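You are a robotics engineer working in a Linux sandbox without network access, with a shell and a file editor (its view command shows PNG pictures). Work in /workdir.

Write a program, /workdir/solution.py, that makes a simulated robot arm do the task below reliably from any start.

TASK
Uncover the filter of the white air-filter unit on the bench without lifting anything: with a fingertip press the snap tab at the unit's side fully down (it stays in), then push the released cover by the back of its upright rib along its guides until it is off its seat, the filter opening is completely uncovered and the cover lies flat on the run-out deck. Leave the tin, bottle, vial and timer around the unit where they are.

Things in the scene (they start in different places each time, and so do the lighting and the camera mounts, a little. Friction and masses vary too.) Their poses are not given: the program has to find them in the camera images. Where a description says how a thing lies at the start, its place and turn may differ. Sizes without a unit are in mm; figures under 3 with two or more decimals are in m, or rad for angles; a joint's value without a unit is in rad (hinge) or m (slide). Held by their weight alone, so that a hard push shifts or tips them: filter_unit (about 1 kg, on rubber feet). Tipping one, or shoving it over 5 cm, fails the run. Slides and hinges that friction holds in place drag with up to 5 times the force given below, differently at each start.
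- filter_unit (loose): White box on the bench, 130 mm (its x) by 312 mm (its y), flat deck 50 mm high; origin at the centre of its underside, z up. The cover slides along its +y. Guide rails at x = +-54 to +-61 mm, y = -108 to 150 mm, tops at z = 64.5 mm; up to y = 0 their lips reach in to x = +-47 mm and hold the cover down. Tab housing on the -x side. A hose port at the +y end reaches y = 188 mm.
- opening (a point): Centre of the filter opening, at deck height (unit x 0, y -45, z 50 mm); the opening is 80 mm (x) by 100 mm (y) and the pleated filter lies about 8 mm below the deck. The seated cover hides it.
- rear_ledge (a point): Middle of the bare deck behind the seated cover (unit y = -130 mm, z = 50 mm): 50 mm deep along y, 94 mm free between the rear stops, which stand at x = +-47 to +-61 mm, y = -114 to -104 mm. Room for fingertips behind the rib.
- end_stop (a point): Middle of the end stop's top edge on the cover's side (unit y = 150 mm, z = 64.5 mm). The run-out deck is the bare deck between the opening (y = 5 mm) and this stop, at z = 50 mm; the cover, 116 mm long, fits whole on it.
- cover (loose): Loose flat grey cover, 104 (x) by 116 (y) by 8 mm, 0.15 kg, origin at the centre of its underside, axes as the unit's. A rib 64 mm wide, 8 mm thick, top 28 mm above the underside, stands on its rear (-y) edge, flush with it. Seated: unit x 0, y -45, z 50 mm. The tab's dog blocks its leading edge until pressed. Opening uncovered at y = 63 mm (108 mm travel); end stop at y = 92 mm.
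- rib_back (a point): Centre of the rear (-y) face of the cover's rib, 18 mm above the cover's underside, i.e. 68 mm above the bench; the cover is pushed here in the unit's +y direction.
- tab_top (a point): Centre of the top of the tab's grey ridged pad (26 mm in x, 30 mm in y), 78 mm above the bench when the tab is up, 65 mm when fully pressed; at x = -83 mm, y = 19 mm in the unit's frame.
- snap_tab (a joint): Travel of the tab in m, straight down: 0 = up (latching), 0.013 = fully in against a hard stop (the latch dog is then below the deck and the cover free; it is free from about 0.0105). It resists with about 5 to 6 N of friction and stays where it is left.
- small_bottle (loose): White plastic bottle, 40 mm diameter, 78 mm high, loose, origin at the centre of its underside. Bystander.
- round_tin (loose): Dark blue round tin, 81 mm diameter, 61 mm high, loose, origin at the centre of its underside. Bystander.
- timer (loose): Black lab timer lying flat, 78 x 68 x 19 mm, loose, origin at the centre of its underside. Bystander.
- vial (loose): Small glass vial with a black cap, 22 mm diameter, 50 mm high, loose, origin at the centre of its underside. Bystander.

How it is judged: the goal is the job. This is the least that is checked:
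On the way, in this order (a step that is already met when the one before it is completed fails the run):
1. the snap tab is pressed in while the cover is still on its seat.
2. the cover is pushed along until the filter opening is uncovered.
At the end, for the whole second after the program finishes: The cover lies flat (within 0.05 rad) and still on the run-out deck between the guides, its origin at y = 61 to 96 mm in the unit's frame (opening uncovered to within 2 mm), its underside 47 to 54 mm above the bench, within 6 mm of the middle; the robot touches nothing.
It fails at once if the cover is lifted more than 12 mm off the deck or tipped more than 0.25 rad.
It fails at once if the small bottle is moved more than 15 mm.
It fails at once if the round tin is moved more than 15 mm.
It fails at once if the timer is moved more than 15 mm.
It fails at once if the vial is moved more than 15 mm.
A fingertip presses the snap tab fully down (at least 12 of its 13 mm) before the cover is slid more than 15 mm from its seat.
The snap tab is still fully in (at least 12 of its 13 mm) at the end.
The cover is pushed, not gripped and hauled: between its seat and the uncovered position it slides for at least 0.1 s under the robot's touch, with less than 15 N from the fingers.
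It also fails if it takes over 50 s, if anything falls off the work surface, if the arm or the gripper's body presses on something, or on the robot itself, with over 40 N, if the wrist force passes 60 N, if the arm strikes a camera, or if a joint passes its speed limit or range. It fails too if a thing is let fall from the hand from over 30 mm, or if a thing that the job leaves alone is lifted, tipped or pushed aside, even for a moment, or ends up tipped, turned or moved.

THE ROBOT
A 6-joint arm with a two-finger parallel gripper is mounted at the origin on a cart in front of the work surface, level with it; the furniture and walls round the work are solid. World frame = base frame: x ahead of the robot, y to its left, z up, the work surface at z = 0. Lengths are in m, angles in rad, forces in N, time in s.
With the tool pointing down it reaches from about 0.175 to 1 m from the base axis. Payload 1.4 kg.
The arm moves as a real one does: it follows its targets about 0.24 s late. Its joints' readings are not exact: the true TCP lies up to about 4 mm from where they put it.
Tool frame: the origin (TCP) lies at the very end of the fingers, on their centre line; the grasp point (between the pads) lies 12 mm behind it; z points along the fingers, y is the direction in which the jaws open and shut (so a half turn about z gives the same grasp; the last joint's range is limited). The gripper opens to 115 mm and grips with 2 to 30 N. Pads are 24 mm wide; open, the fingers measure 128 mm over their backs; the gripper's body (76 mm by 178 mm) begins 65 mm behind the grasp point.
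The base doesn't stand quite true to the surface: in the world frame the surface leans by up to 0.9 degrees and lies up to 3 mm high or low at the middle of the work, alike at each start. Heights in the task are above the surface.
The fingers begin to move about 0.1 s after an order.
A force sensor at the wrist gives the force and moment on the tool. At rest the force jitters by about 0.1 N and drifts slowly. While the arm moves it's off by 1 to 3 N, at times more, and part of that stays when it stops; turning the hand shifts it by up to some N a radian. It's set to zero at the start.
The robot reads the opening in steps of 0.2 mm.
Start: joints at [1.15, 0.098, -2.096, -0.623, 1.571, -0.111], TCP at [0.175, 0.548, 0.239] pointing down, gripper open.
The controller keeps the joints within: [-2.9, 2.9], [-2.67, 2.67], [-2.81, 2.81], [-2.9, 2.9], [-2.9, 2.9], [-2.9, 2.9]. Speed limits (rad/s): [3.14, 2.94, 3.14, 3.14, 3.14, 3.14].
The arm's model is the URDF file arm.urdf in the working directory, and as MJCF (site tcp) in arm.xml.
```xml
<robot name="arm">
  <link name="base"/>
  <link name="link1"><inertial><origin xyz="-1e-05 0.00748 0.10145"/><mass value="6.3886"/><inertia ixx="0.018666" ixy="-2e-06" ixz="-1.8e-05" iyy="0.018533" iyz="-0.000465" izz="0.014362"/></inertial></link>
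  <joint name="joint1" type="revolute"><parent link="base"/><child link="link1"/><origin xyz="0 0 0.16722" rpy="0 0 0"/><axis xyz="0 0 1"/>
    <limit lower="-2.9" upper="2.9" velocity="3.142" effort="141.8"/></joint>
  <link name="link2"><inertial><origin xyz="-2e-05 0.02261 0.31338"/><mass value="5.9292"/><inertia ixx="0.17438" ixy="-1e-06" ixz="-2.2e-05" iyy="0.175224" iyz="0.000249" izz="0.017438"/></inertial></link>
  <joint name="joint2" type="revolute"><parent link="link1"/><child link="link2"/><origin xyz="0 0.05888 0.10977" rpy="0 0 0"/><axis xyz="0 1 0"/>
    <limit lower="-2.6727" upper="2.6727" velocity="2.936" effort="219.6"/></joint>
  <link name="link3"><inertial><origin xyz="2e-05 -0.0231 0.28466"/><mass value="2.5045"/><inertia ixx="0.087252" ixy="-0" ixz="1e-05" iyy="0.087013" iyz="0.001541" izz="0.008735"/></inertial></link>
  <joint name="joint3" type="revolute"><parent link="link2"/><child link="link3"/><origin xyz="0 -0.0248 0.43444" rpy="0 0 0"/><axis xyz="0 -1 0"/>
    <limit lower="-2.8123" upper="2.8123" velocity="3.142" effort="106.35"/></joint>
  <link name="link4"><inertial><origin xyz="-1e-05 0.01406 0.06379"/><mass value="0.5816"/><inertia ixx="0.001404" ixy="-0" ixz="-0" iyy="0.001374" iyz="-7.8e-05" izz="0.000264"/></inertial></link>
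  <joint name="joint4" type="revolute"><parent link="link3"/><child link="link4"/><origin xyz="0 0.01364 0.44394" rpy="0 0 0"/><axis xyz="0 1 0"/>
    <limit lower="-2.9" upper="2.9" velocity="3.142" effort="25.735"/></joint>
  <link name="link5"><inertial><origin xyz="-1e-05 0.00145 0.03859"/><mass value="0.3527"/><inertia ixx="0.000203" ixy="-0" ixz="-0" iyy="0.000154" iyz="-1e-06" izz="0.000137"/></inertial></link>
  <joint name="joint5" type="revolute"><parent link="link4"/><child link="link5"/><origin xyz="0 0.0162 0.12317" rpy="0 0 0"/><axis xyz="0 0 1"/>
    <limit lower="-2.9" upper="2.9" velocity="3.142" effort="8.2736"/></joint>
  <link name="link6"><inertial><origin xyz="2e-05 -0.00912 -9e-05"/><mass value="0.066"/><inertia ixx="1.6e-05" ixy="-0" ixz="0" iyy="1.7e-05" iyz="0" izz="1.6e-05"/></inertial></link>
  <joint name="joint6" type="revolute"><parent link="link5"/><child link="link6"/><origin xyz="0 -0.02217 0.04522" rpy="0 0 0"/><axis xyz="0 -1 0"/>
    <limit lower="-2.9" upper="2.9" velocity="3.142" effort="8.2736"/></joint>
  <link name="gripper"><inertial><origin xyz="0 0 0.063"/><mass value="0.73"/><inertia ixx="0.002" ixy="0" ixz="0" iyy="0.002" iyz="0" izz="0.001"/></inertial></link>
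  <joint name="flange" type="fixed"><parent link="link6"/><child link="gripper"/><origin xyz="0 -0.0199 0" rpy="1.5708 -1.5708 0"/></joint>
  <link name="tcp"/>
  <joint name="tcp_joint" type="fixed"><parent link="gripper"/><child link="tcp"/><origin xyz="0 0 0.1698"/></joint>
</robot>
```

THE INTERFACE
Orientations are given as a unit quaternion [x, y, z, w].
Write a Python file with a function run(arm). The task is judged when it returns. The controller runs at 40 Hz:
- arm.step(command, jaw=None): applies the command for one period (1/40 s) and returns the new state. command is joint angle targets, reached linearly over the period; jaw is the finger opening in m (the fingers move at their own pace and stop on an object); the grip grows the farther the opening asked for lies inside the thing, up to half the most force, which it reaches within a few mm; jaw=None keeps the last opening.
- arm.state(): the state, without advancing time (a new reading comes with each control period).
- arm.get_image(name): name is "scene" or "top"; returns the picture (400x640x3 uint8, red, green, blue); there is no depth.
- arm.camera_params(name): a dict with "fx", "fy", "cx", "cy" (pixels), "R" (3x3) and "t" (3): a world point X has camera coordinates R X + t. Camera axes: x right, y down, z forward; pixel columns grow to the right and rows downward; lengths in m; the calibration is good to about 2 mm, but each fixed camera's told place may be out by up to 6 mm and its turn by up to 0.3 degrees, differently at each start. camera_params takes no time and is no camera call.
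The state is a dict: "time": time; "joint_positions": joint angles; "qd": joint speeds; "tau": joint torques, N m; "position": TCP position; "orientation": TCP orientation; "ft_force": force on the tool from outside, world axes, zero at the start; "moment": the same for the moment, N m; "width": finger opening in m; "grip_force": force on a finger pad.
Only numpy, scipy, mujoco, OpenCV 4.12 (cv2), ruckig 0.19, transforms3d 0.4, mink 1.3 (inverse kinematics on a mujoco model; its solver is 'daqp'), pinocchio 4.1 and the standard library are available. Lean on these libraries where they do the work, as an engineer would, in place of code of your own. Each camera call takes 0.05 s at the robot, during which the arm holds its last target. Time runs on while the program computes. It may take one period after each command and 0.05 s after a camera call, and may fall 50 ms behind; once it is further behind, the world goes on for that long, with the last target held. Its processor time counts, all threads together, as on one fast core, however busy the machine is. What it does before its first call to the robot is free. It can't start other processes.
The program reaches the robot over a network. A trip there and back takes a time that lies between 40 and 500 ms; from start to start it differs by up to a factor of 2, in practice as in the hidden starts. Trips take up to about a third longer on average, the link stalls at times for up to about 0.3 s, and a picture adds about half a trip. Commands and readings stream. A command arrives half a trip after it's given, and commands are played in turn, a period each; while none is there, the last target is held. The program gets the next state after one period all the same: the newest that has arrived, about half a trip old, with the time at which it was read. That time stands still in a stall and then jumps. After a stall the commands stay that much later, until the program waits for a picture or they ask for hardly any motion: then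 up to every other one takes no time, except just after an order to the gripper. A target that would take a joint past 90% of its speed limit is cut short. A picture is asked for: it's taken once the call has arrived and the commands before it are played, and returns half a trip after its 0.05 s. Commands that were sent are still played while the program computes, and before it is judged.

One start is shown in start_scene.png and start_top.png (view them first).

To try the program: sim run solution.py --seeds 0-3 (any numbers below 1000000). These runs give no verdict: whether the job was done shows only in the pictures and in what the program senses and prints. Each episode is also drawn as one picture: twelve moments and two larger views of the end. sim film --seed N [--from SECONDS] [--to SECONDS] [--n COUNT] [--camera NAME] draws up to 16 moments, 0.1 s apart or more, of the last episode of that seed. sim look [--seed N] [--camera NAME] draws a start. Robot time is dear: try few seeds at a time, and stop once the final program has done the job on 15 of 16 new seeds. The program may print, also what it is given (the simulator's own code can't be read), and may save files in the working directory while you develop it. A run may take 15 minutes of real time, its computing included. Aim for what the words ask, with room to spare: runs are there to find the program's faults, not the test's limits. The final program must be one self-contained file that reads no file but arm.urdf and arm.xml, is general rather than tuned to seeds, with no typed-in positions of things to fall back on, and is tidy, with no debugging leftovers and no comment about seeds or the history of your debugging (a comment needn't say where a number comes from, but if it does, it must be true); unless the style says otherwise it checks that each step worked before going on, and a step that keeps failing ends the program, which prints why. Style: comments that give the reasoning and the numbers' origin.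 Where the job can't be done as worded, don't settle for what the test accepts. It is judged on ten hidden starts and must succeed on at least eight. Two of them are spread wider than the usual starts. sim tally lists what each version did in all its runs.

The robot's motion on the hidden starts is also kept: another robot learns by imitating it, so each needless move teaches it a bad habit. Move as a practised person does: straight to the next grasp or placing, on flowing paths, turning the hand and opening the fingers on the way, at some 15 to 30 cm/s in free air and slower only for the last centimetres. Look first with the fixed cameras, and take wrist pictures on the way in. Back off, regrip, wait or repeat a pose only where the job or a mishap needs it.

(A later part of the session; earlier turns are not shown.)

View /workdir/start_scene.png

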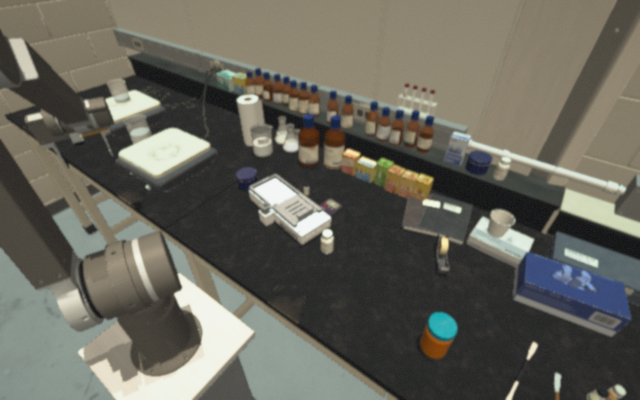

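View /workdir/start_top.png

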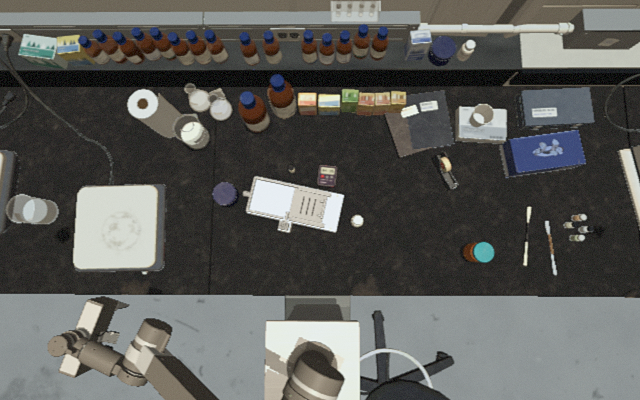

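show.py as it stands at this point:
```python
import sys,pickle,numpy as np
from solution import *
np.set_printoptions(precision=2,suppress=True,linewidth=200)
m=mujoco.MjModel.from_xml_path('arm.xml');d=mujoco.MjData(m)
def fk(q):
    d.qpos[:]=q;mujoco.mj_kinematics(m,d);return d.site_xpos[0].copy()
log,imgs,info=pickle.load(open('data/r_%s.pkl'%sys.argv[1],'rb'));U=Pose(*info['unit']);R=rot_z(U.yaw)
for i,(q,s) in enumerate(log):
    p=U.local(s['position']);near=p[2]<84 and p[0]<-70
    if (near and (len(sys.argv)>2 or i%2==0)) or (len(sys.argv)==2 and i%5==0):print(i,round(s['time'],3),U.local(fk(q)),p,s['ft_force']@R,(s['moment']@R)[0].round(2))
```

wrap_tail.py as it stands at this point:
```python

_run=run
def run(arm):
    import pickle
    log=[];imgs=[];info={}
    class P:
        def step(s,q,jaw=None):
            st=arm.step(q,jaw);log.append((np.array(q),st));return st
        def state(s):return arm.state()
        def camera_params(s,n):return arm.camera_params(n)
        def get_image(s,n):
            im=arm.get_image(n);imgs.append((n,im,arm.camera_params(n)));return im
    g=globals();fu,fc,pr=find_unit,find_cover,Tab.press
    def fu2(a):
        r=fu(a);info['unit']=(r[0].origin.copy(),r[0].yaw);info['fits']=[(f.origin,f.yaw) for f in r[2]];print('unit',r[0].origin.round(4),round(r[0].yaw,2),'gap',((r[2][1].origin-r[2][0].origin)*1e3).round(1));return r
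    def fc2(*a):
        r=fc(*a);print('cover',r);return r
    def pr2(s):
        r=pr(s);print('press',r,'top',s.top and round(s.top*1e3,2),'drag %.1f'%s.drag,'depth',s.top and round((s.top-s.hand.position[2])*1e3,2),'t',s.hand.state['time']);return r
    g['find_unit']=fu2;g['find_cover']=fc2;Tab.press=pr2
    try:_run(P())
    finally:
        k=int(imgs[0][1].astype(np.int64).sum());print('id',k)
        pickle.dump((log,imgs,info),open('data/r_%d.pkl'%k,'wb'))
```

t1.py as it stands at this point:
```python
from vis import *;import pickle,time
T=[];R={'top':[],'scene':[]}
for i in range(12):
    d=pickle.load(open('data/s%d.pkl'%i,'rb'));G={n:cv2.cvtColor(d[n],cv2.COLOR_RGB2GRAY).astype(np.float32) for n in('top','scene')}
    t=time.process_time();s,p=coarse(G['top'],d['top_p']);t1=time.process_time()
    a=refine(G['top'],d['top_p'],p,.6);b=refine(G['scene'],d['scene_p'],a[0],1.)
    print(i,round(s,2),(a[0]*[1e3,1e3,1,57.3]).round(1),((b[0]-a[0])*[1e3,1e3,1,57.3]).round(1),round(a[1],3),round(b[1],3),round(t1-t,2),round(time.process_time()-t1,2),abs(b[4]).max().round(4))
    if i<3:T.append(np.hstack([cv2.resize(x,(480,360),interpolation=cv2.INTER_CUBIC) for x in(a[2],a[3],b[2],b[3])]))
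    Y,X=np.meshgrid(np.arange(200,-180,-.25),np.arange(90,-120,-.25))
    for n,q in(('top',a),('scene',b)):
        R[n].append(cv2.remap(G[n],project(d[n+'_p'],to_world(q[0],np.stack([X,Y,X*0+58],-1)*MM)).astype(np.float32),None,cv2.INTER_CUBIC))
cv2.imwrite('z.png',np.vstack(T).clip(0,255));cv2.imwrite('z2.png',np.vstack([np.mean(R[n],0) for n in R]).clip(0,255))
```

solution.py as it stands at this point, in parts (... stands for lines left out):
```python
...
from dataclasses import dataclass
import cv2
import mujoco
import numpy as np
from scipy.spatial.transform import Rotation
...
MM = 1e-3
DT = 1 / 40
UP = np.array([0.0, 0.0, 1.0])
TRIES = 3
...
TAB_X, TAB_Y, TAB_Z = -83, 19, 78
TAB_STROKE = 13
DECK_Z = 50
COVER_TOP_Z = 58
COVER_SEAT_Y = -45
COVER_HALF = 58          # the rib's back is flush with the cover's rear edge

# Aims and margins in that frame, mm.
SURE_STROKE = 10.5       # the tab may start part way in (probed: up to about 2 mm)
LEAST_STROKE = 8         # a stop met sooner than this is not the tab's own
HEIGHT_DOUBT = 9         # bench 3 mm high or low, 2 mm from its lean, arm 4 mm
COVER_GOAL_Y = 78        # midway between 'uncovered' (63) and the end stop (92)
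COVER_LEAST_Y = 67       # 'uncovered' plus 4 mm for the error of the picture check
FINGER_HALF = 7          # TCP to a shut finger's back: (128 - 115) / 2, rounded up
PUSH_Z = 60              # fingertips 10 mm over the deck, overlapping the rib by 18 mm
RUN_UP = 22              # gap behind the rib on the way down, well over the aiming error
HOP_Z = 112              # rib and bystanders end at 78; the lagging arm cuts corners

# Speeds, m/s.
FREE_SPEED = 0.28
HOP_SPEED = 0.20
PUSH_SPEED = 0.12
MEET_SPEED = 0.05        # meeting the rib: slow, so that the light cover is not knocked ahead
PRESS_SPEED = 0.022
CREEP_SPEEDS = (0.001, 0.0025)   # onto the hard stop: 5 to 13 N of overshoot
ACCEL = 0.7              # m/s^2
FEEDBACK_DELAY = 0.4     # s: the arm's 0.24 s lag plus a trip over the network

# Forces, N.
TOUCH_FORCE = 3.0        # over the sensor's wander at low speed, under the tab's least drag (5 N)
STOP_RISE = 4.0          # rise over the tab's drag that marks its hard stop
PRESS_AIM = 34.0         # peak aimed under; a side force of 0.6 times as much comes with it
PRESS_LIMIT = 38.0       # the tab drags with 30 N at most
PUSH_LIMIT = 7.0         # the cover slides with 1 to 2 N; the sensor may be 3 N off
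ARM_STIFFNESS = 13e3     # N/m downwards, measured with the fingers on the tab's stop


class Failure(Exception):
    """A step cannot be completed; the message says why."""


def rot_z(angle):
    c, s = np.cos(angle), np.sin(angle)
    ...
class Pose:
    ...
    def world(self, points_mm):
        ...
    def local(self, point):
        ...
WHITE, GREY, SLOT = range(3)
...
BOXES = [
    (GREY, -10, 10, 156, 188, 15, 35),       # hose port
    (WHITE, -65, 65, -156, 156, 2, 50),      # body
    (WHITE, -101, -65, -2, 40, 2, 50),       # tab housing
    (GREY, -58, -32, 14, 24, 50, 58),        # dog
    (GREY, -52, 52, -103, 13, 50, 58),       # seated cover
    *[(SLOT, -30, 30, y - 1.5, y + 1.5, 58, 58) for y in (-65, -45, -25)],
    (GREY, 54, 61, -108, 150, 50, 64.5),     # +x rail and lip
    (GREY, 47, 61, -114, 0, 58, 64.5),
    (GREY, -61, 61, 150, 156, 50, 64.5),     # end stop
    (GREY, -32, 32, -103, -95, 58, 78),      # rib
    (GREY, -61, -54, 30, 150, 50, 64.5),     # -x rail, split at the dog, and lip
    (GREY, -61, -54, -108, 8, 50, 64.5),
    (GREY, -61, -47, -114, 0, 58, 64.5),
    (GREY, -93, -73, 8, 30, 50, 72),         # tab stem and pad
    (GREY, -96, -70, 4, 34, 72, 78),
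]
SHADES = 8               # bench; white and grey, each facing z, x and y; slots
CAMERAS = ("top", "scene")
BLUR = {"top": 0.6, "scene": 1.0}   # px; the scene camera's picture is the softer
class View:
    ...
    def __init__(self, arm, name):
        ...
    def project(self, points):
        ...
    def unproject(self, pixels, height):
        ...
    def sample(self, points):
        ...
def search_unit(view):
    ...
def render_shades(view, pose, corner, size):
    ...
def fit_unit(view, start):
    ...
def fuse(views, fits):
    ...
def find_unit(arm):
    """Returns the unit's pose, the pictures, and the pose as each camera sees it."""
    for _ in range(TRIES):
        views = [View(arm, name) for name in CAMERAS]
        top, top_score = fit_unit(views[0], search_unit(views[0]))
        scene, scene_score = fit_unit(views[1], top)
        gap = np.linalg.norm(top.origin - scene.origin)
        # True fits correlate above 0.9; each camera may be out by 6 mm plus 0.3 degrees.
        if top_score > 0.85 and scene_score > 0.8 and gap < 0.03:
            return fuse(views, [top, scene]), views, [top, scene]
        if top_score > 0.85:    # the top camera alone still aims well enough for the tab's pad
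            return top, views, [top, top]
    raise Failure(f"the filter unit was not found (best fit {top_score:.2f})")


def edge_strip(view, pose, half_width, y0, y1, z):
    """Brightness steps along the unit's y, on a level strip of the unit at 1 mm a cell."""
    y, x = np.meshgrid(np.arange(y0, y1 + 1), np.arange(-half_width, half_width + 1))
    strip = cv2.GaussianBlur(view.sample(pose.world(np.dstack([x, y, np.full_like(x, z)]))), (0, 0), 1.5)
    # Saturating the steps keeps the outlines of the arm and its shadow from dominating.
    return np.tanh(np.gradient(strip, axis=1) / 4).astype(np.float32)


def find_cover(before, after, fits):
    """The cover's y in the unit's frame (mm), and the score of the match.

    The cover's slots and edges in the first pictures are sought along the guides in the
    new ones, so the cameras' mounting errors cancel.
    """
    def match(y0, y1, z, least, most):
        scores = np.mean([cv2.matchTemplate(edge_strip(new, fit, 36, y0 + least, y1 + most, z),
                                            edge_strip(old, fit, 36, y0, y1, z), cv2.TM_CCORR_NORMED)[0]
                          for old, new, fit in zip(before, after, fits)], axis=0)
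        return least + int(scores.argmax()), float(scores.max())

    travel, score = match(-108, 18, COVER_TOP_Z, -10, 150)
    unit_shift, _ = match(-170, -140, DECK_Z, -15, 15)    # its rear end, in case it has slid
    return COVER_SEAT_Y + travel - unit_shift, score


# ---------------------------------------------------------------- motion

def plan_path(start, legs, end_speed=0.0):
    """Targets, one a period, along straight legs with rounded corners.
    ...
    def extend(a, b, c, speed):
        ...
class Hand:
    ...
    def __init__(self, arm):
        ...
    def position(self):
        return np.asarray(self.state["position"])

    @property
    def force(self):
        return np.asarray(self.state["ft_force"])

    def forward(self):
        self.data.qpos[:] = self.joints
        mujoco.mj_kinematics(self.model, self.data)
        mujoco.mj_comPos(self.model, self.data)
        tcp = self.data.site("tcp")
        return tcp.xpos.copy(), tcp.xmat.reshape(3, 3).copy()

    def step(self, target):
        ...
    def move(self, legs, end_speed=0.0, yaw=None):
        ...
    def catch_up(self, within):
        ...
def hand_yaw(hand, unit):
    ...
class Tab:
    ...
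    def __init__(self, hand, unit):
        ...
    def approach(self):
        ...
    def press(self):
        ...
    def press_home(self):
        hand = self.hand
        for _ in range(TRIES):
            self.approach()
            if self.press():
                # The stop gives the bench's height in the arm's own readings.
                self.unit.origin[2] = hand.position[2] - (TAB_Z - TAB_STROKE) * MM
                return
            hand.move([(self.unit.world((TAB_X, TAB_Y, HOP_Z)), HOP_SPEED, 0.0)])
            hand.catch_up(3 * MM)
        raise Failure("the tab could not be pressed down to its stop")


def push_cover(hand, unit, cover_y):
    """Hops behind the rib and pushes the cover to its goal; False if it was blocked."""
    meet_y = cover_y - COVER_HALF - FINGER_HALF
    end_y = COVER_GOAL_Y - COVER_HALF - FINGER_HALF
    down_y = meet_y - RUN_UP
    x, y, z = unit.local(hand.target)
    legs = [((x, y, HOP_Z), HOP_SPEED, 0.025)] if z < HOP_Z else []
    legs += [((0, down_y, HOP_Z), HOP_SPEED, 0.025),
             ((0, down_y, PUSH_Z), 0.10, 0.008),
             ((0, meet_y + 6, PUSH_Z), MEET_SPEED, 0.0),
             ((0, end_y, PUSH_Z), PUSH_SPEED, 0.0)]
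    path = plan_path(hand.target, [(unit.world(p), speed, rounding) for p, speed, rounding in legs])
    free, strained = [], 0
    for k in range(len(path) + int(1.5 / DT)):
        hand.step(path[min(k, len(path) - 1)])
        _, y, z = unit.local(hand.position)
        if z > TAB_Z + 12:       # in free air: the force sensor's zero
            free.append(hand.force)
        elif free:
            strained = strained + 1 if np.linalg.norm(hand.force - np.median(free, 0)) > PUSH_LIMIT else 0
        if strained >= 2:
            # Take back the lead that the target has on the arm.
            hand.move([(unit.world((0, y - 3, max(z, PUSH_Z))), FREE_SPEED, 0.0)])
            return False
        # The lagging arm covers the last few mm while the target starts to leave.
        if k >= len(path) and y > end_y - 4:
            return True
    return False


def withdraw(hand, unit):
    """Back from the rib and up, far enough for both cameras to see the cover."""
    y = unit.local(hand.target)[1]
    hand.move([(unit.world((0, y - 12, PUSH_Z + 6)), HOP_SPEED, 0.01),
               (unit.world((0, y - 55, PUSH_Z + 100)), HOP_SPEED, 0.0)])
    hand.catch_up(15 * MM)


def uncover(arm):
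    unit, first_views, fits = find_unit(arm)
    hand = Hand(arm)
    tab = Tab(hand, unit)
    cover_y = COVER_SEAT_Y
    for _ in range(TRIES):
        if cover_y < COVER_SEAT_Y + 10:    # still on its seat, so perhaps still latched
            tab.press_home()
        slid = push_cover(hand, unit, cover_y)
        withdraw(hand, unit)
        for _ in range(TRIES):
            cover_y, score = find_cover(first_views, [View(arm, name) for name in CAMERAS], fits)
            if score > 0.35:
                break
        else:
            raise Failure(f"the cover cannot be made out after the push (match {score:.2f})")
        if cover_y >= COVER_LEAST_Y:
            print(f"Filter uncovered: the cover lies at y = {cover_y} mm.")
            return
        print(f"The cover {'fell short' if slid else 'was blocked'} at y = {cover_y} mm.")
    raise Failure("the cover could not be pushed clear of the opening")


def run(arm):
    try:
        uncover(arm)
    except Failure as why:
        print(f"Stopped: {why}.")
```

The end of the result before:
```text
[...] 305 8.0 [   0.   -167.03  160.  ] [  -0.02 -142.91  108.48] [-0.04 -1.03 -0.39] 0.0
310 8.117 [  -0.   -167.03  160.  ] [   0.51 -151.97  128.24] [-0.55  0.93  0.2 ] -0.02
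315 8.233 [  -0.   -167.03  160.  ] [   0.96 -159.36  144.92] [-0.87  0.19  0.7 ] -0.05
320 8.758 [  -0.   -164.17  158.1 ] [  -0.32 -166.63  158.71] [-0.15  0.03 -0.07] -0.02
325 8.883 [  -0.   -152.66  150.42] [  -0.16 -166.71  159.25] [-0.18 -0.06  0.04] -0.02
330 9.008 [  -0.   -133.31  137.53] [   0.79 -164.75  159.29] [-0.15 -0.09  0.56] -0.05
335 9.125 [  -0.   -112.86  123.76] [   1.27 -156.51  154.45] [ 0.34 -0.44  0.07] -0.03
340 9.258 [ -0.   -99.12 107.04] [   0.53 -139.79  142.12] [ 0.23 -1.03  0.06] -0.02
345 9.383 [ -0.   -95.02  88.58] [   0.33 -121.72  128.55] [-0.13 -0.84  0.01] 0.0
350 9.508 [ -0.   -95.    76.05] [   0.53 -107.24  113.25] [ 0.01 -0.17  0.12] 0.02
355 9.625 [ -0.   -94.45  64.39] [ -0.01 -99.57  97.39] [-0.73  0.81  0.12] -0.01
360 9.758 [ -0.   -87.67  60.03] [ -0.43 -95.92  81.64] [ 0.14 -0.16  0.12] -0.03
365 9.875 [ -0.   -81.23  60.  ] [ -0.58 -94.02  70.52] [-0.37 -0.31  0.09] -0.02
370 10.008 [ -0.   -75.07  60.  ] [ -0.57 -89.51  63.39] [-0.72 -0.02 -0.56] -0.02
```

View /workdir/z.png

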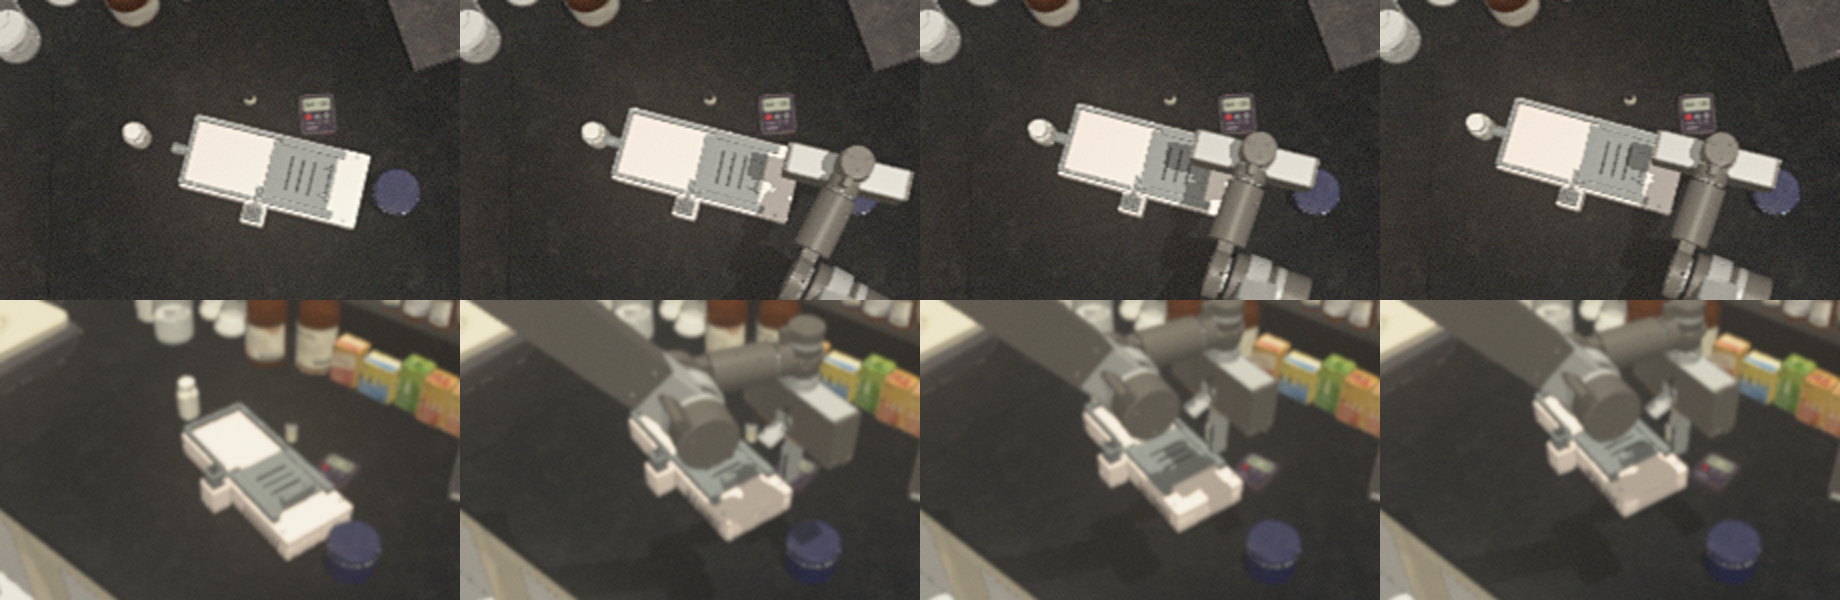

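```bash
cd /workdir; python - <<'E'
s=open('solution.py').read()
def rep(a,b):
    global s
    assert s.count(a)==1,a
    s=s.replace(a,b)
rep("SURE_STROKE = 10.5 ","SURE_STROKE = 11   ")
rep("MEET_SPEED = 0.05        # meeting the rib: slow, so that the light cover is not knocked ahead",
    "MEET_SPEED = 0.05        # until the cover is felt to slide: a latched one would shove the unit")
rep("PUSH_LIMIT = 7.0         # the cover slides with 1 to 2 N; the sensor may be 3 N off\n",
    "PUSH_LIMIT = 4.5         # the cover slides with 1 to 2 N, the whole unit with about 7 N\n"
    "LANDING_LIMIT = 7.0      # upwards, well over the moving sensor's 3 N of error\n")
rep("measured with the fingers on the tab's stop\n","measured with the fingers on the tab's stop\nTOOL_LENGTH = 0.17       # m from the wrist's flange to the fingertips (arm.xml)\n")
rep('''    def forward(self):''','''    @property
    def tip_force(self):
        """Force at the fingertips; its level part comes from the moment, which is far less noisy."""
        level = np.cross(UP, self.state["moment"]) / TOOL_LENGTH
        return level + self.force[2] * UP

    def forward(self):''')
rep('''    down_y = meet_y - RUN_UP
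''','''    down_y = meet_y - RUN_UP
    # By the time the target is here, the force of meeting the rib has been read.
    felt_y = min(meet_y + 4 + MEET_SPEED * FEEDBACK_DELAY / MM, end_y - 1)
''')
rep("((0, meet_y + 6, PUSH_Z)","((0, felt_y, PUSH_Z)")
rep('''            free.append(hand.force)
        elif free:
            strained = strained + 1 if np.linalg.norm(hand.force - np.median(free, 0)) > PUSH_LIMIT else 0
        if strained >= 2:
            # Take back the lead that the target has on the arm.
            hand.move([(unit.world((0, y - 3, max(z, PUSH_Z))), FREE_SPEED, 0.0)])
            return False
''','''            free.append(hand.tip_force)
        elif free:
            force = hand.tip_force - np.median(free, axis=0)
            strained = strained + 1 if np.hypot(*force[:2]) > PUSH_LIMIT or force[2] > LANDING_LIMIT else 0
        if strained >= 3:        # longer than the tap of meeting the rib
            # Take back at once the lead that the target has on the arm.
            for point in np.linspace(hand.target, unit.world((0, y - 3, max(z, PUSH_Z))), 6)[1:]:
                hand.step(point)
            return False
''')
rep('''    y = unit.local(hand.target)[1]
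    hand.move([(unit.world((0, y - 12, PUSH_Z + 6)), HOP_SPEED, 0.01),
               (unit.world((0, y - 55, PUSH_Z + 100)), HOP_SPEED, 0.0)])''','''    _, y, z = unit.local(hand.target)
    hand.move([(unit.world((0, y - 12, z + 6)), HOP_SPEED, 0.01),
               (unit.world((0, y - 55, z + 100)), HOP_SPEED, 0.0)])''')
rep('''def find_cover(before, after, fits):
    """The cover's y in the unit's frame (mm), and the score of the match.
''','''def find_cover(arm, before, fits, most_shift):
    """The cover's y in the unit's frame, and how far the unit has slid along its own y (mm).
''')
rep('''    travel, score = match(-108, 18, COVER_TOP_Z, -10, 150)
    unit_shift, _ = match(-170, -140, DECK_Z, -15, 15)    # its rear end, in case it has slid
    return COVER_SEAT_Y + travel - unit_shift, score
''','''    for _ in range(TRIES):
        after = [View(arm, name) for name in CAMERAS]
        travel, score = match(-108, 18, COVER_TOP_Z, -10, 150)
        if score > 0.35:         # true matches score over 0.5, even partly hidden by the hand
            shift, _ = match(-170, -140, DECK_Z, -4, most_shift)    # the unit's rear end
            return COVER_SEAT_Y + travel - shift, shift
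    raise Failure(f"the cover cannot be made out after the push (match {score:.2f})")
''')
a=s.index('def uncover');b=s.index('def run(')
s=s[:a]+'''def uncover(arm):
    unit, first_views, fits = find_unit(arm)
    first_pose = Pose(unit.origin.copy(), unit.yaw)
    hand = Hand(arm)
    tab = Tab(hand, unit)
    cover_y, blocks = COVER_SEAT_Y, 0
    for _ in range(TRIES):
        if cover_y < COVER_SEAT_Y + 10:    # still on its seat, so perhaps still latched
            tab.press_home()
        if not push_cover(hand, unit, cover_y):
            blocks += 1
        withdraw(hand, unit)
        # Only a blocked push is hard enough to slide the unit any distance.
        cover_y, shift = find_cover(arm, first_views, fits, most_shift=50 if blocks else 4)
        if cover_y >= COVER_LEAST_Y:
            print(f"Filter uncovered: the cover lies at y = {cover_y} mm.")
            return
        if blocks >= 2:                    # each block shoves the unit a little further
            raise Failure(f"the cover is blocked at y = {cover_y} mm")
        print(f"The cover is only at y = {cover_y} mm.")
        unit.origin[:2] = first_pose.world((0, shift, 0))[:2]
    raise Failure("the cover could not be pushed clear of the opening")


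'''+s[b:]
open('solution.py','w').write(s)
f=open('fault.py').read()
open('fault.py','w').write(s+f[f.index('_ph,_pc='):])
E
sim run fault.py --seeds 10; python show.py 74834469 | sed -n 45,62p
```

```text
seed 10: stopped at 7.81 s: the program stopped with an error, or used up its computing time (7.81 s, 0.09 s of it while the program computed)
  peaks (forces smoothed over 0.04 s; joint_speed as a share of its limit): {'wrist_N': 7.96, 'joint_speed': 0.21}
  printed:
    Traceback (most recent call last):
      File "/workdir/fault.py", line 561, in run
        try:_run(P())
            ~~~~^^^^^
      File "/workdir/fault.py", line 527, in run
        uncover(arm)
        ~~~~~~~^^^^^
      File "/workdir/fault.py", line 514, in uncover
        cover_y, shift = find_cover(arm, first_views, fits, most_shift=50 if blocks else 4)
                         ~~~~~~~~~~^^^^^^^^^^^^^^^^^^^^^^^^^^^^^^^^^^^^^^^^^^^^^^^^^^^^^^^^
    TypeError: run.<locals>.fc2() got an unexpected keyword argument 'most_shift'
    unit [ 0.5391 -0.0433  0.    ] -0.27 gap [8.1 5.3 0. ]
    id 74834469
seed 10 drawn, picture: /workdir/pics/film_25_10.png
1 run
220 5.875 [  -0.   -106.44   60.  ] [  -1.15 -130.28   69.58] [-0.02  0.29 -0.47] -0.04
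225 6.0 [  -0.   -100.19   60.  ] [  -0.83 -126.69   63.25] [-0.38  0.3   0.02] -0.04
230 6.133 [ -0.   -93.95  60.  ] [   0.15 -120.49   61.81] [-0.   -0.41 -0.49] -0.02
235 6.25 [ -0.  -87.7  60. ] [   0.78 -114.7    61.71] [ 0.34 -0.03 -0.24] -0.01
240 6.375 [ -0.   -78.57  60.  ] [   1.26 -109.67   61.7 ] [ 2.07 -7.83  0.43] -1.31
245 6.5 [  -0.   -104.68   61.37] [   1.39 -103.97   61.55] [-0.44 -7.39  3.34] -1.24
250 6.625 [  -0.   -114.93   63.2 ] [  1.41 -97.95  61.56] [ 0.11 -6.8   2.69] -1.19
255 6.75 [  -0.   -125.11   71.67] [  1.35 -91.4   61.54] [-0.24 -7.24  3.13] -1.26
260 6.875 [  -0.   -134.14   89.99] [  1.29 -88.09  61.48] [ 0.21 -0.61  1.92] -0.19
265 6.942 [  -0.   -144.29  112.19] [  0.68 -92.55  60.92] [0.12 0.2  0.42] 0.01
270 7.125 [  -0.   -154.45  134.4 ] [  -0.48 -110.35   62.61] [ 0.42  0.1  -0.29] -0.03
275 7.25 [  -0.   -162.69  152.4 ] [  -1.3  -120.88   70.08] [ 0.54 -0.7  -0.96] -0.02
280 7.367 [  -0.   -166.57  160.88] [  -0.92 -130.16   84.54] [-0.25 -0.07 -0.59] -0.02
285 7.5 [   0.   -166.94  161.71] [  -0.02 -140.94  106.09] [-0.18  0.6   0.49] -0.0
290 7.625 [   0.   -166.94  161.71] [   0.48 -150.85  127.33] [0.12 0.1  0.64] -0.01
295 7.75 [  -0.   -166.94  161.71] [   0.97 -159.02  145.67] [ 0.73 -0.81  0.89] -0.03
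```

```bash
cd /workdir; sed -i 's/def fc2(\*a):/def fc2(*a,**k):/; s/r=fc(\*a)/r=fc(*a,**k)/' wrap_tail.py fault.py; sim run fault.py --seeds 10;  python -c "
import pickle,cv2,numpy as np
log,im,info=pickle.load(open('data/r_74834469.pkl','rb'))
f=lambda a,sl:cv2.resize(a[sl][...,::-1],None,fx=2,fy=2,interpolation=cv2.INTER_CUBIC)
cv2.imwrite('z.png',np.vstack([np.hstack([f(x[1],np.s_[125:275,180:410]) for x in im[k::2]]) for k in (0,1)]))"
```

View /workdir/z.png

```text
seed 10: ran (12.87 s, 0.09 s of it while the program computed)
  peaks (forces smoothed over 0.04 s; joint_speed as a share of its limit): {'wrist_N': 8.23, 'joint_speed': 0.21}
  printed:
    unit [ 0.5391 -0.0433  0.    ] -0.27 gap [8.1 5.3 0. ]
    cover (-17, -4)
    The cover is only at y = -17 mm.
    cover (-44, 35)
    Stopped: the cover is blocked at y = -44 mm.
    id 74834469
seed 10 drawn, picture: /workdir/pics/film_26_10.png
1 run
```

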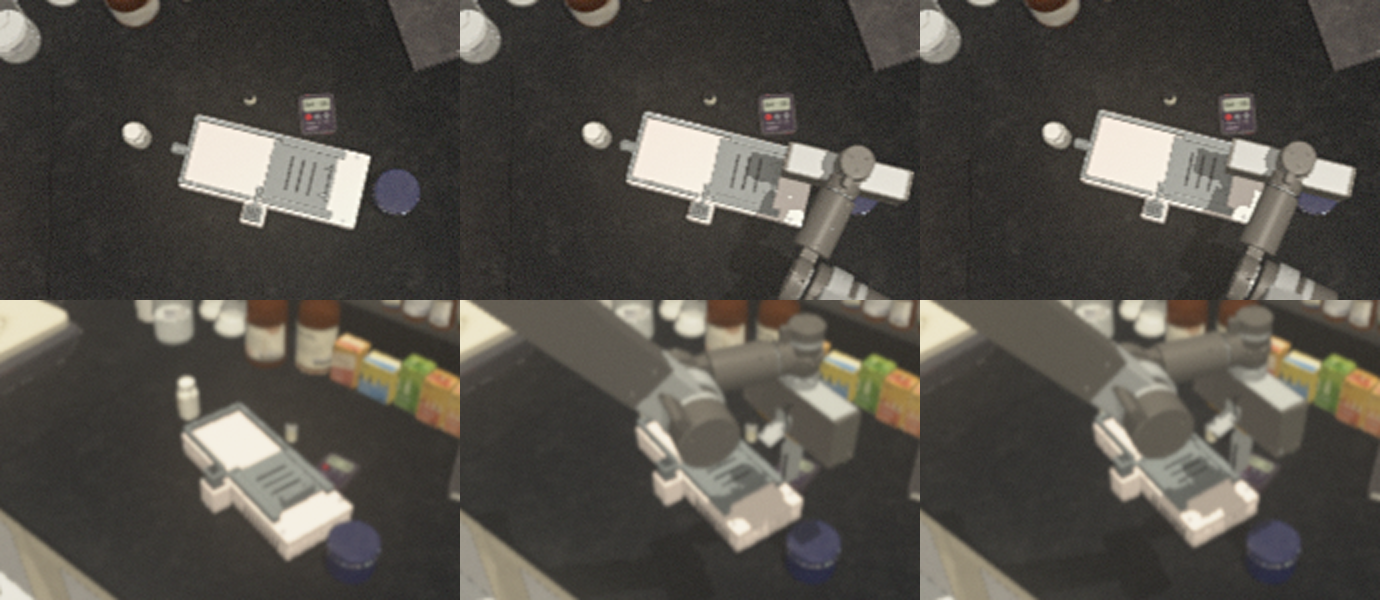

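```bash
cd /workdir; python - <<'E'
s=open('solution.py').read()
a="            shift, _ = match(-170, -140, DECK_Z, -4, most_shift)    # the unit's rear end\n"
assert a in s
s=s.replace(a,"            # The end stop and hose port, which the withdrawn hand leaves in view.\n            shift, _ = match(148, 195, COVER_TOP_Z, -4, most_shift)\n")
open('solution.py','w').write(s)
f=open('fault.py').read()
open('fault.py','w').write(s+f[f.index('_ph,_pc='):])
E
cat > t3.py <<'E'
import glob,pickle
from solution import *
class A:
    def __init__(s,im):s.d={n:(i,p) for n,i,p in im}
    def get_image(s,n):return s.d[n][0]
    def camera_params(s,n):return s.d[n][1]
for f in sorted(glob.glob('data/r_*')):
    log,im,info=pickle.load(open(f,'rb'));b=[View(A(im[:2]),n) for n in CAMERAS];fits=[Pose(*x) for x in info['fits']]
    mom=max(np.hypot(*s['moment'][:2])/.17 for q,s in log[-110:])
    print(f,[(find_cover(A(im[k:k+2]),b,fits,4),find_cover(A(im[k:k+2]),b,fits,50)) for k in range(2,len(im),2)],round(mom,1))
E
python t3.py; sim run fault.py --seeds 10
```

```text
data/r_66978680.pkl [((80, 0), (80, 0))] 0.9
data/r_69763330.pkl [((76, 0), (76, 0))] 1.0
data/r_70462177.pkl [((79, 0), (79, 0))] 0.7
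data/r_70584586.pkl [((80, 0), (80, 0))] 0.8
data/r_71299721.pkl [((75, 0), (75, 0))] 1.2
data/r_71831547.pkl [((73, 0), (73, 0))] 0.9
data/r_71878592.pkl [((75, 0), (75, 0))] 1.0
data/r_71917517.pkl [((73, 0), (73, 0))] 2.2
data/r_74834469.pkl [((-25, 4), (-42, 21)), ((-5, -4), (-39, 30))] 8.3
data/r_76068673.pkl [((77, 0), (77, 0))] 2.1
seed 10: ran (22.12 s, 0.09 s of it while the program computed)
  peaks (forces smoothed over 0.04 s; joint_speed as a share of its limit): {'wrist_N': 29.69, 'joint_speed': 0.21}
  printed:
    unit [ 0.5391 -0.0433  0.    ] -0.27 gap [8.1 5.3 0. ]
    cover (-42, 21)
    The cover is only at y = -42 mm.
    press True top 79.62 drag 12.4 depth 12.64 t 12.25
    cover (32, 20)
    The cover is only at y = 32 mm.
    cover (81, 18)
    Filter uncovered: the cover lies at y = 81 mm.
    id 74834469
seed 10 drawn, picture: /workdir/pics/film_27_10.png
1 run
```

```bash
cd /workdir; cat > t4.py <<'E'
import pickle
from solution import *
class A:
    def __init__(s,d,g,n):s.d,s.g,s.n=d,g,n
    def get_image(s,n):return np.clip(s.d[n]*s.g+np.random.randn(400,640,3)*s.n,0,255).astype(np.uint8)
    def camera_params(s,n):return s.d[n+'_p']
for i in range(12):
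    d=pickle.load(open('data/s%d.pkl'%i,'rb'));u=find_unit(A(d,1.,0))[0]
    print(i,[round(np.linalg.norm(find_unit(A(d,g,n))[0].origin-u.origin)*1e3,1) for g,n in((.4,3),(1.5,3),(1.,12))])
E
python t4.py; sed -n 1,66p solution.py; python -m pyflakes solution.py 2>/dev/null; sim run solution.py --seeds 100-107
```

```text
0 [np.float64(0.1), np.float64(1.4), np.float64(0.1)]
1 [np.float64(0.2), np.float64(1.1), np.float64(0.2)]
2 [np.float64(0.0), np.float64(1.6), np.float64(0.0)]
3 [np.float64(0.1), np.float64(1.0), np.float64(0.1)]
4 [np.float64(0.1), np.float64(1.1), np.float64(0.1)]
5 [np.float64(0.1), np.float64(0.4), np.float64(0.1)]
6 [np.float64(0.2), np.float64(1.2), np.float64(0.1)]
7 [np.float64(0.1), np.float64(0.9), np.float64(0.1)]
8 [np.float64(0.0), np.float64(0.9), np.float64(0.1)]
9 [np.float64(0.1), np.float64(0.9), np.float64(0.0)]
10 [np.float64(0.0), np.float64(0.9), np.float64(0.1)]
11 [np.float64(0.1), np.float64(1.6), np.float64(0.1)]
"""Uncover the air filter: press the snap tab down, then push the cover along its guides.

The unit is found by fitting a box model of it to both fixed cameras. The shut fingers
press the tab (checked by force and travel), hop behind the rib and push the cover to the
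middle of its allowed range (checked in the pictures).
Lengths are in m, except that points and sizes in the unit's frame are in mm.
"""
from dataclasses import dataclass

import cv2
import mujoco
import numpy as np
from scipy.spatial.transform import Rotation

cv2.setNumThreads(1)

MM = 1e-3
DT = 1 / 40
UP = np.array([0.0, 0.0, 1.0])
TRIES = 3

# The unit's frame, mm, from the task's description.
TAB_X, TAB_Y, TAB_Z = -83, 19, 78
TAB_STROKE = 13
DECK_Z = 50
COVER_TOP_Z = 58
COVER_SEAT_Y = -45
COVER_HALF = 58          # the rib's back is flush with the cover's rear edge

# Aims and margins in that frame, mm.
SURE_STROKE = 11         # the tab may start part way in (probed: up to about 2 mm)
LEAST_STROKE = 8         # a stop met sooner than this is not the tab's own
HEIGHT_DOUBT = 9         # bench 3 mm high or low, 2 mm from its lean, arm 4 mm
COVER_GOAL_Y = 78        # midway between 'uncovered' (63) and the end stop (92)
COVER_LEAST_Y = 67       # 'uncovered' plus 4 mm for the error of the picture check
FINGER_HALF = 7          # TCP to a shut finger's back: (128 - 115) / 2, rounded up
PUSH_Z = 60              # fingertips 10 mm over the deck, overlapping the rib by 18 mm
RUN_UP = 22              # gap behind the rib on the way down, well over the aiming error
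HOP_Z = 112              # rib and bystanders end at 78; the lagging arm cuts corners

# Speeds, m/s.
FREE_SPEED = 0.28
HOP_SPEED = 0.20
PUSH_SPEED = 0.12
MEET_SPEED = 0.05        # until the cover is felt to slide: a latched one would shove the unit
PRESS_SPEED = 0.022
CREEP_SPEEDS = (0.001, 0.0025)   # onto the hard stop: 5 to 13 N of overshoot
ACCEL = 0.7              # m/s^2
FEEDBACK_DELAY = 0.4     # s: the arm's 0.24 s lag plus a trip over the network

# Forces, N.
TOUCH_FORCE = 3.0        # over the sensor's wander at low speed, under the tab's least drag (5 N)
STOP_RISE = 4.0          # rise over the tab's drag that marks its hard stop
PRESS_AIM = 34.0         # peak aimed under; a side force of 0.6 times as much comes with it
PRESS_LIMIT = 38.0       # the tab drags with 30 N at most
PUSH_LIMIT = 4.5         # the cover slides with 1 to 2 N, the whole unit with about 7 N
LANDING_LIMIT = 7.0      # upwards, well over the moving sensor's 3 N of error
ARM_STIFFNESS = 13e3     # N/m downwards, measured with the fingers on the tab's stop
TOOL_LENGTH = 0.17       # m from the wrist's flange to the fingertips (arm.xml)


class Failure(Exception):
    """A step cannot be completed; the message says why."""


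def rot_z(angle):
seed 100: ran (12.34 s, 0.07 s of it while the program computed)
  peaks (forces smoothed over 0.04 s; joint_speed as a share of its limit): {'wrist_N': 30.1, 'joint_speed': 0.22}
  printed:
    Filter uncovered: the cover lies at y = 70 mm.
seed 101: ran (12.24 s, 0.1 s of it while the program computed)
  peaks (forces smoothed over 0.04 s; joint_speed as a share of its limit): {'wrist_N': 24.1, 'joint_speed': 0.19}
  printed:
    Filter uncovered: the cover lies at y = 77 mm.
seed 102: ran (12.06 s, 0.09 s of it while the program computed)
  peaks (forces smoothed over 0.04 s; joint_speed as a share of its limit): {'wrist_N': 27.92, 'joint_speed': 0.21}
  printed:
    Filter uncovered: the cover lies at y = 80 mm.
seed 103: ran (13.17 s, 0.07 s of it while the program computed)
  peaks (forces smoothed over 0.04 s; joint_speed as a share of its limit): {'wrist_N': 29.79, 'joint_speed': 0.26}
  printed:
    Filter uncovered: the cover lies at y = 81 mm.
seed 104: ran (12.48 s, 0.07 s of it while the program computed)
  peaks (forces smoothed over 0.04 s; joint_speed as a share of its limit): {'wrist_N': 20.35, 'joint_speed': 0.18}
  printed:
    Filter uncovered: the cover lies at y = 72 mm.
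seed 105: ran (11.76 s, 0.08 s of it while the program computed)
  peaks (forces smoothed over 0.04 s; joint_speed as a share of its limit): {'wrist_N': 26.69, 'joint_speed': 0.18}
  printed:
    Filter uncovered: the cover lies at y = 83 mm.
seed 106: ran (12.99 s, 0.08 s of it while the program computed)
  peaks (forces smoothed over 0.04 s; joint_speed as a share of its limit): {'wrist_N': 36.11, 'joint_speed': 0.23}
  printed:
    Filter uncovered: the cover lies at y = 73 mm.
seed 107: ran (12.17 s, 0.1 s of it while the program computed)
  peaks (forces smoothed over 0.04 s; joint_speed as a share of its limit): {'wrist_N': 34.6, 'joint_speed': 0.23}
  printed:
    Filter uncovered: the cover lies at y = 71 mm.
seed 100 drawn, picture: /workdir/pics/film_35_100.png
seed 101 drawn, picture: /workdir/pics/film_35_101.png
seed 102 drawn, picture: /workdir/pics/film_35_102.png
seed 103 drawn, picture: /workdir/pics/film_35_103.png
seed 104 drawn, picture: /workdir/pics/film_35_104.png
seed 105 drawn, picture: /workdir/pics/film_35_105.png
seed 106 drawn, picture: /workdir/pics/film_35_106.png
seed 107 drawn, picture: /workdir/pics/film_35_107.png
8 run
```

```bash
cd /workdir; sim run solution.py --seeds 108-115; python -c "
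import cv2,glob,numpy as np
F=sorted(glob.glob('pics/film_*_1[01][0-9].png'),key=lambda f:f[-7:]);print(len(F))
T=[]
for f in F:
  a=cv2.imread(f);T.append(np.hstack([cv2.resize(a[65:165,95:215],(264,220),interpolation=cv2.INTER_CUBIC),a[675+130:675+330,790:1030][:200].copy() if 0 else cv2.resize(a[675+130:675+330,790:1030],(264,220))]))
cv2.imwrite('z.png',np.clip(np.vstack([np.hstack(T[i:i+4]) for i in range(0,16,4)])*1.3,0,255).astype(np.uint8))"; sim tally solution.py
```

View /workdir/z.png

```text
seed 108: ran (12.39 s, 0.09 s of it while the program computed)
  peaks (forces smoothed over 0.04 s; joint_speed as a share of its limit): {'wrist_N': 30.81, 'joint_speed': 0.2}
  printed:
    Filter uncovered: the cover lies at y = 72 mm.
seed 109: ran (12.47 s, 0.07 s of it while the program computed)
  peaks (forces smoothed over 0.04 s; joint_speed as a share of its limit): {'wrist_N': 25.97, 'joint_speed': 0.17}
  printed:
    Filter uncovered: the cover lies at y = 69 mm.
seed 110: ran (12.99 s, 0.1 s of it while the program computed)
  peaks (forces smoothed over 0.04 s; joint_speed as a share of its limit): {'wrist_N': 34.1, 'joint_speed': 0.25}
  printed:
    Filter uncovered: the cover lies at y = 73 mm.
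seed 111: ran (12.38 s, 0.08 s of it while the program computed)
  peaks (forces smoothed over 0.04 s; joint_speed as a share of its limit): {'wrist_N': 27.77, 'joint_speed': 0.24}
  printed:
    Filter uncovered: the cover lies at y = 73 mm.
seed 112: ran (11.73 s, 0.08 s of it while the program computed)
  peaks (forces smoothed over 0.04 s; joint_speed as a share of its limit): {'wrist_N': 26.14, 'joint_speed': 0.19}
  printed:
    Filter uncovered: the cover lies at y = 78 mm.
seed 113: ran (12.7 s, 0.12 s of it while the program computed)
  peaks (forces smoothed over 0.04 s; joint_speed as a share of its limit): {'wrist_N': 34.68, 'joint_speed': 0.22}
  printed:
    Filter uncovered: the cover lies at y = 80 mm.
seed 114: ran (12.62 s, 0.12 s of it while the program computed)
  peaks (forces smoothed over 0.04 s; joint_speed as a share of its limit): {'wrist_N': 19.51, 'joint_speed': 0.2}
  printed:
    Filter uncovered: the cover lies at y = 76 mm.
seed 115: ran (13.32 s, 0.07 s of it while the program computed)
  peaks (forces smoothed over 0.04 s; joint_speed as a share of its limit): {'wrist_N': 33.5, 'joint_speed': 0.22}
  printed:
    Filter uncovered: the cover lies at y = 74 mm.
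seed 108 drawn, picture: /workdir/pics/film_43_108.png
seed 109 drawn, picture: /workdir/pics/film_43_109.png
seed 110 drawn, picture: /workdir/pics/film_43_110.png
seed 111 drawn, picture: /workdir/pics/film_43_111.png
seed 112 drawn, picture: /workdir/pics/film_43_112.png
seed 113 drawn, picture: /workdir/pics/film_43_113.png
seed 114 drawn, picture: /workdir/pics/film_43_114.png
seed 115 drawn, picture: /workdir/pics/film_43_115.png
8 run
16
version 1, grab.py: 12 runs, on seeds 0-11; peak wrist force 0 N, highest fall 0 mm, largest shift of a thing to be left alone 0 mm
version 2, exp1.py: 1 runs, on seeds 0; peak wrist force 52 N, highest fall 0 mm, largest shift of a thing to be left alone 0 mm
version 3, dev.py: 3 runs, on seeds 1-3; peak wrist force 27 N, highest fall 0 mm, largest shift of a thing to be left alone 0 mm
version 4, exp2.py: 1 runs, on seeds 2; peak wrist force 38 N, highest fall 0 mm, largest shift of a thing to be left alone 0 mm
version 5, dev.py: 6 runs, on seeds 4-9; peak wrist force 36 N, highest fall 0 mm, largest shift of a thing to be left alone 0 mm
version 6, fault.py: 1 runs, on seeds 10; peak wrist force 9 N, highest fall 0 mm, largest shift of a thing to be left alone 66 mm
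version 7, fault.py: 1 runs, on seeds 10; peak wrist force 8 N, highest fall 0 mm, largest shift of a thing to be left alone 0 mm
version 8, fault.py: 1 runs, on seeds 10; peak wrist force 8 N, highest fall 0 mm, largest shift of a thing to be left alone 0 mm
version 9, fault.py: 1 runs, on seeds 10; peak wrist force 30 N, highest fall 0 mm, largest shift of a thing to be left alone 0 mm
version 10, solution.py as it stands: 16 runs, on seeds 100-115; peak wrist force 36 N, highest fall 0 mm, largest shift of a thing to be left alone 0 mm
```

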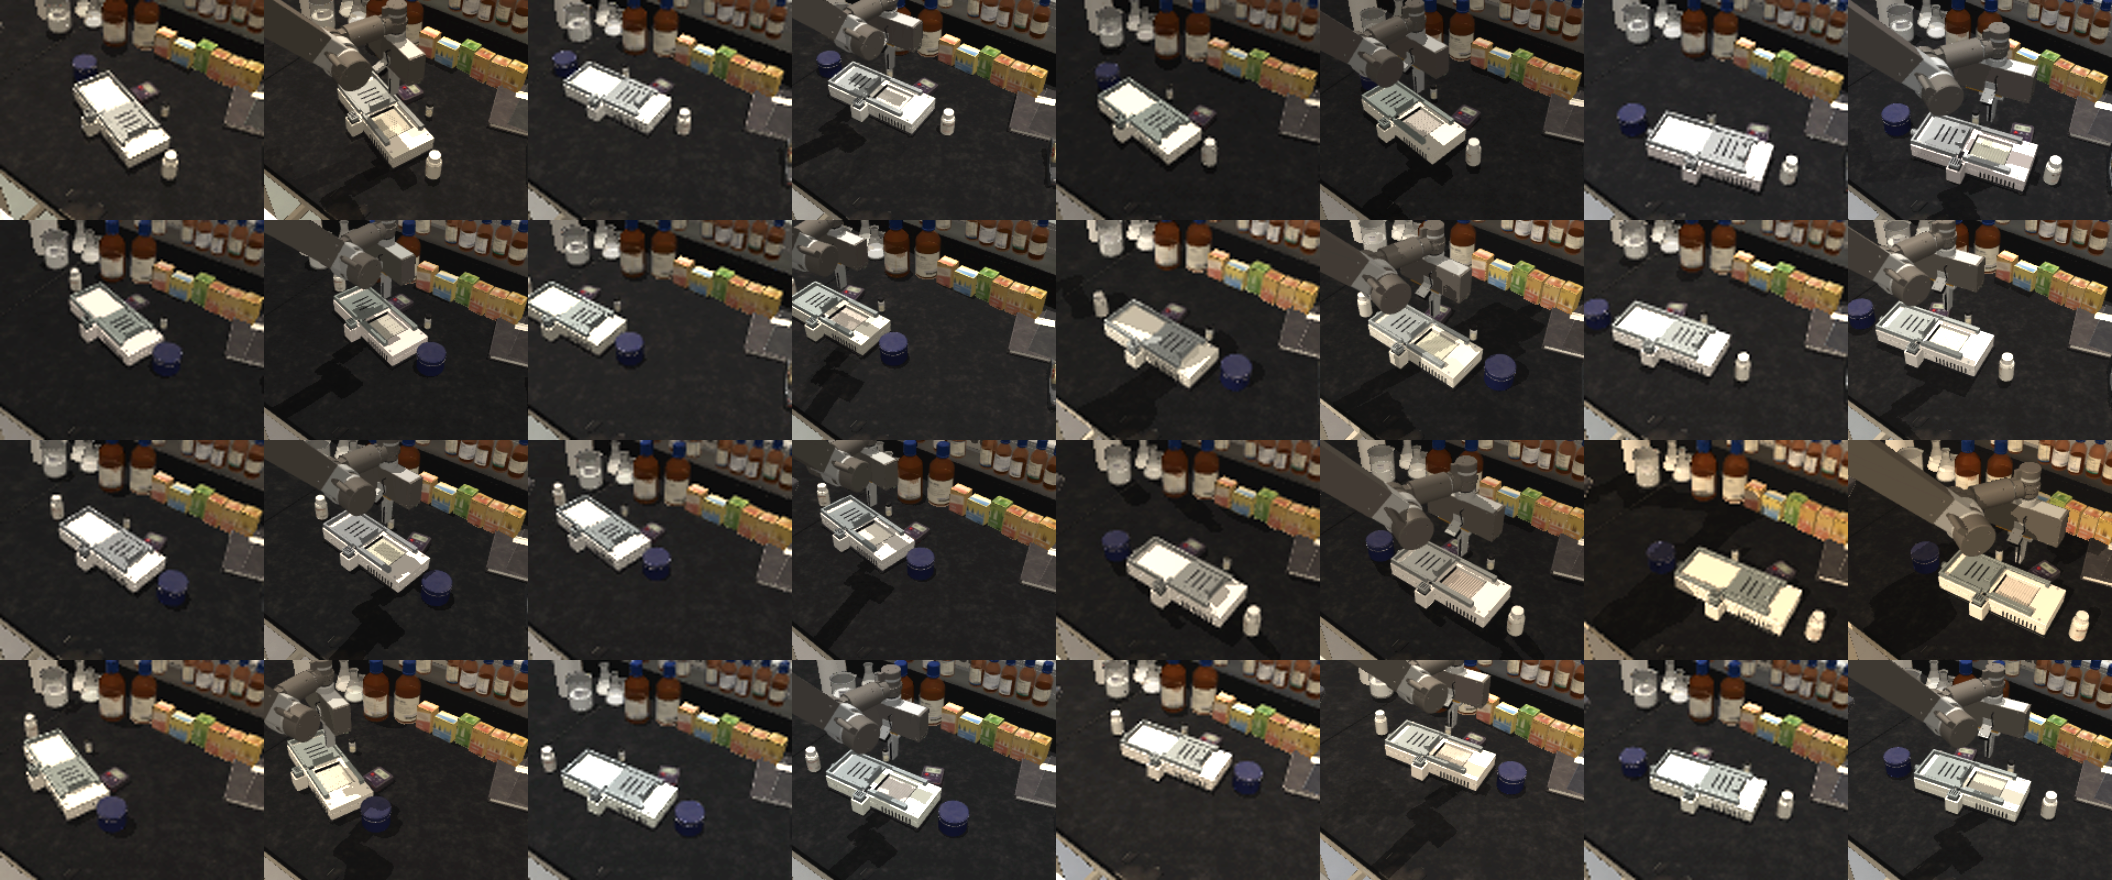

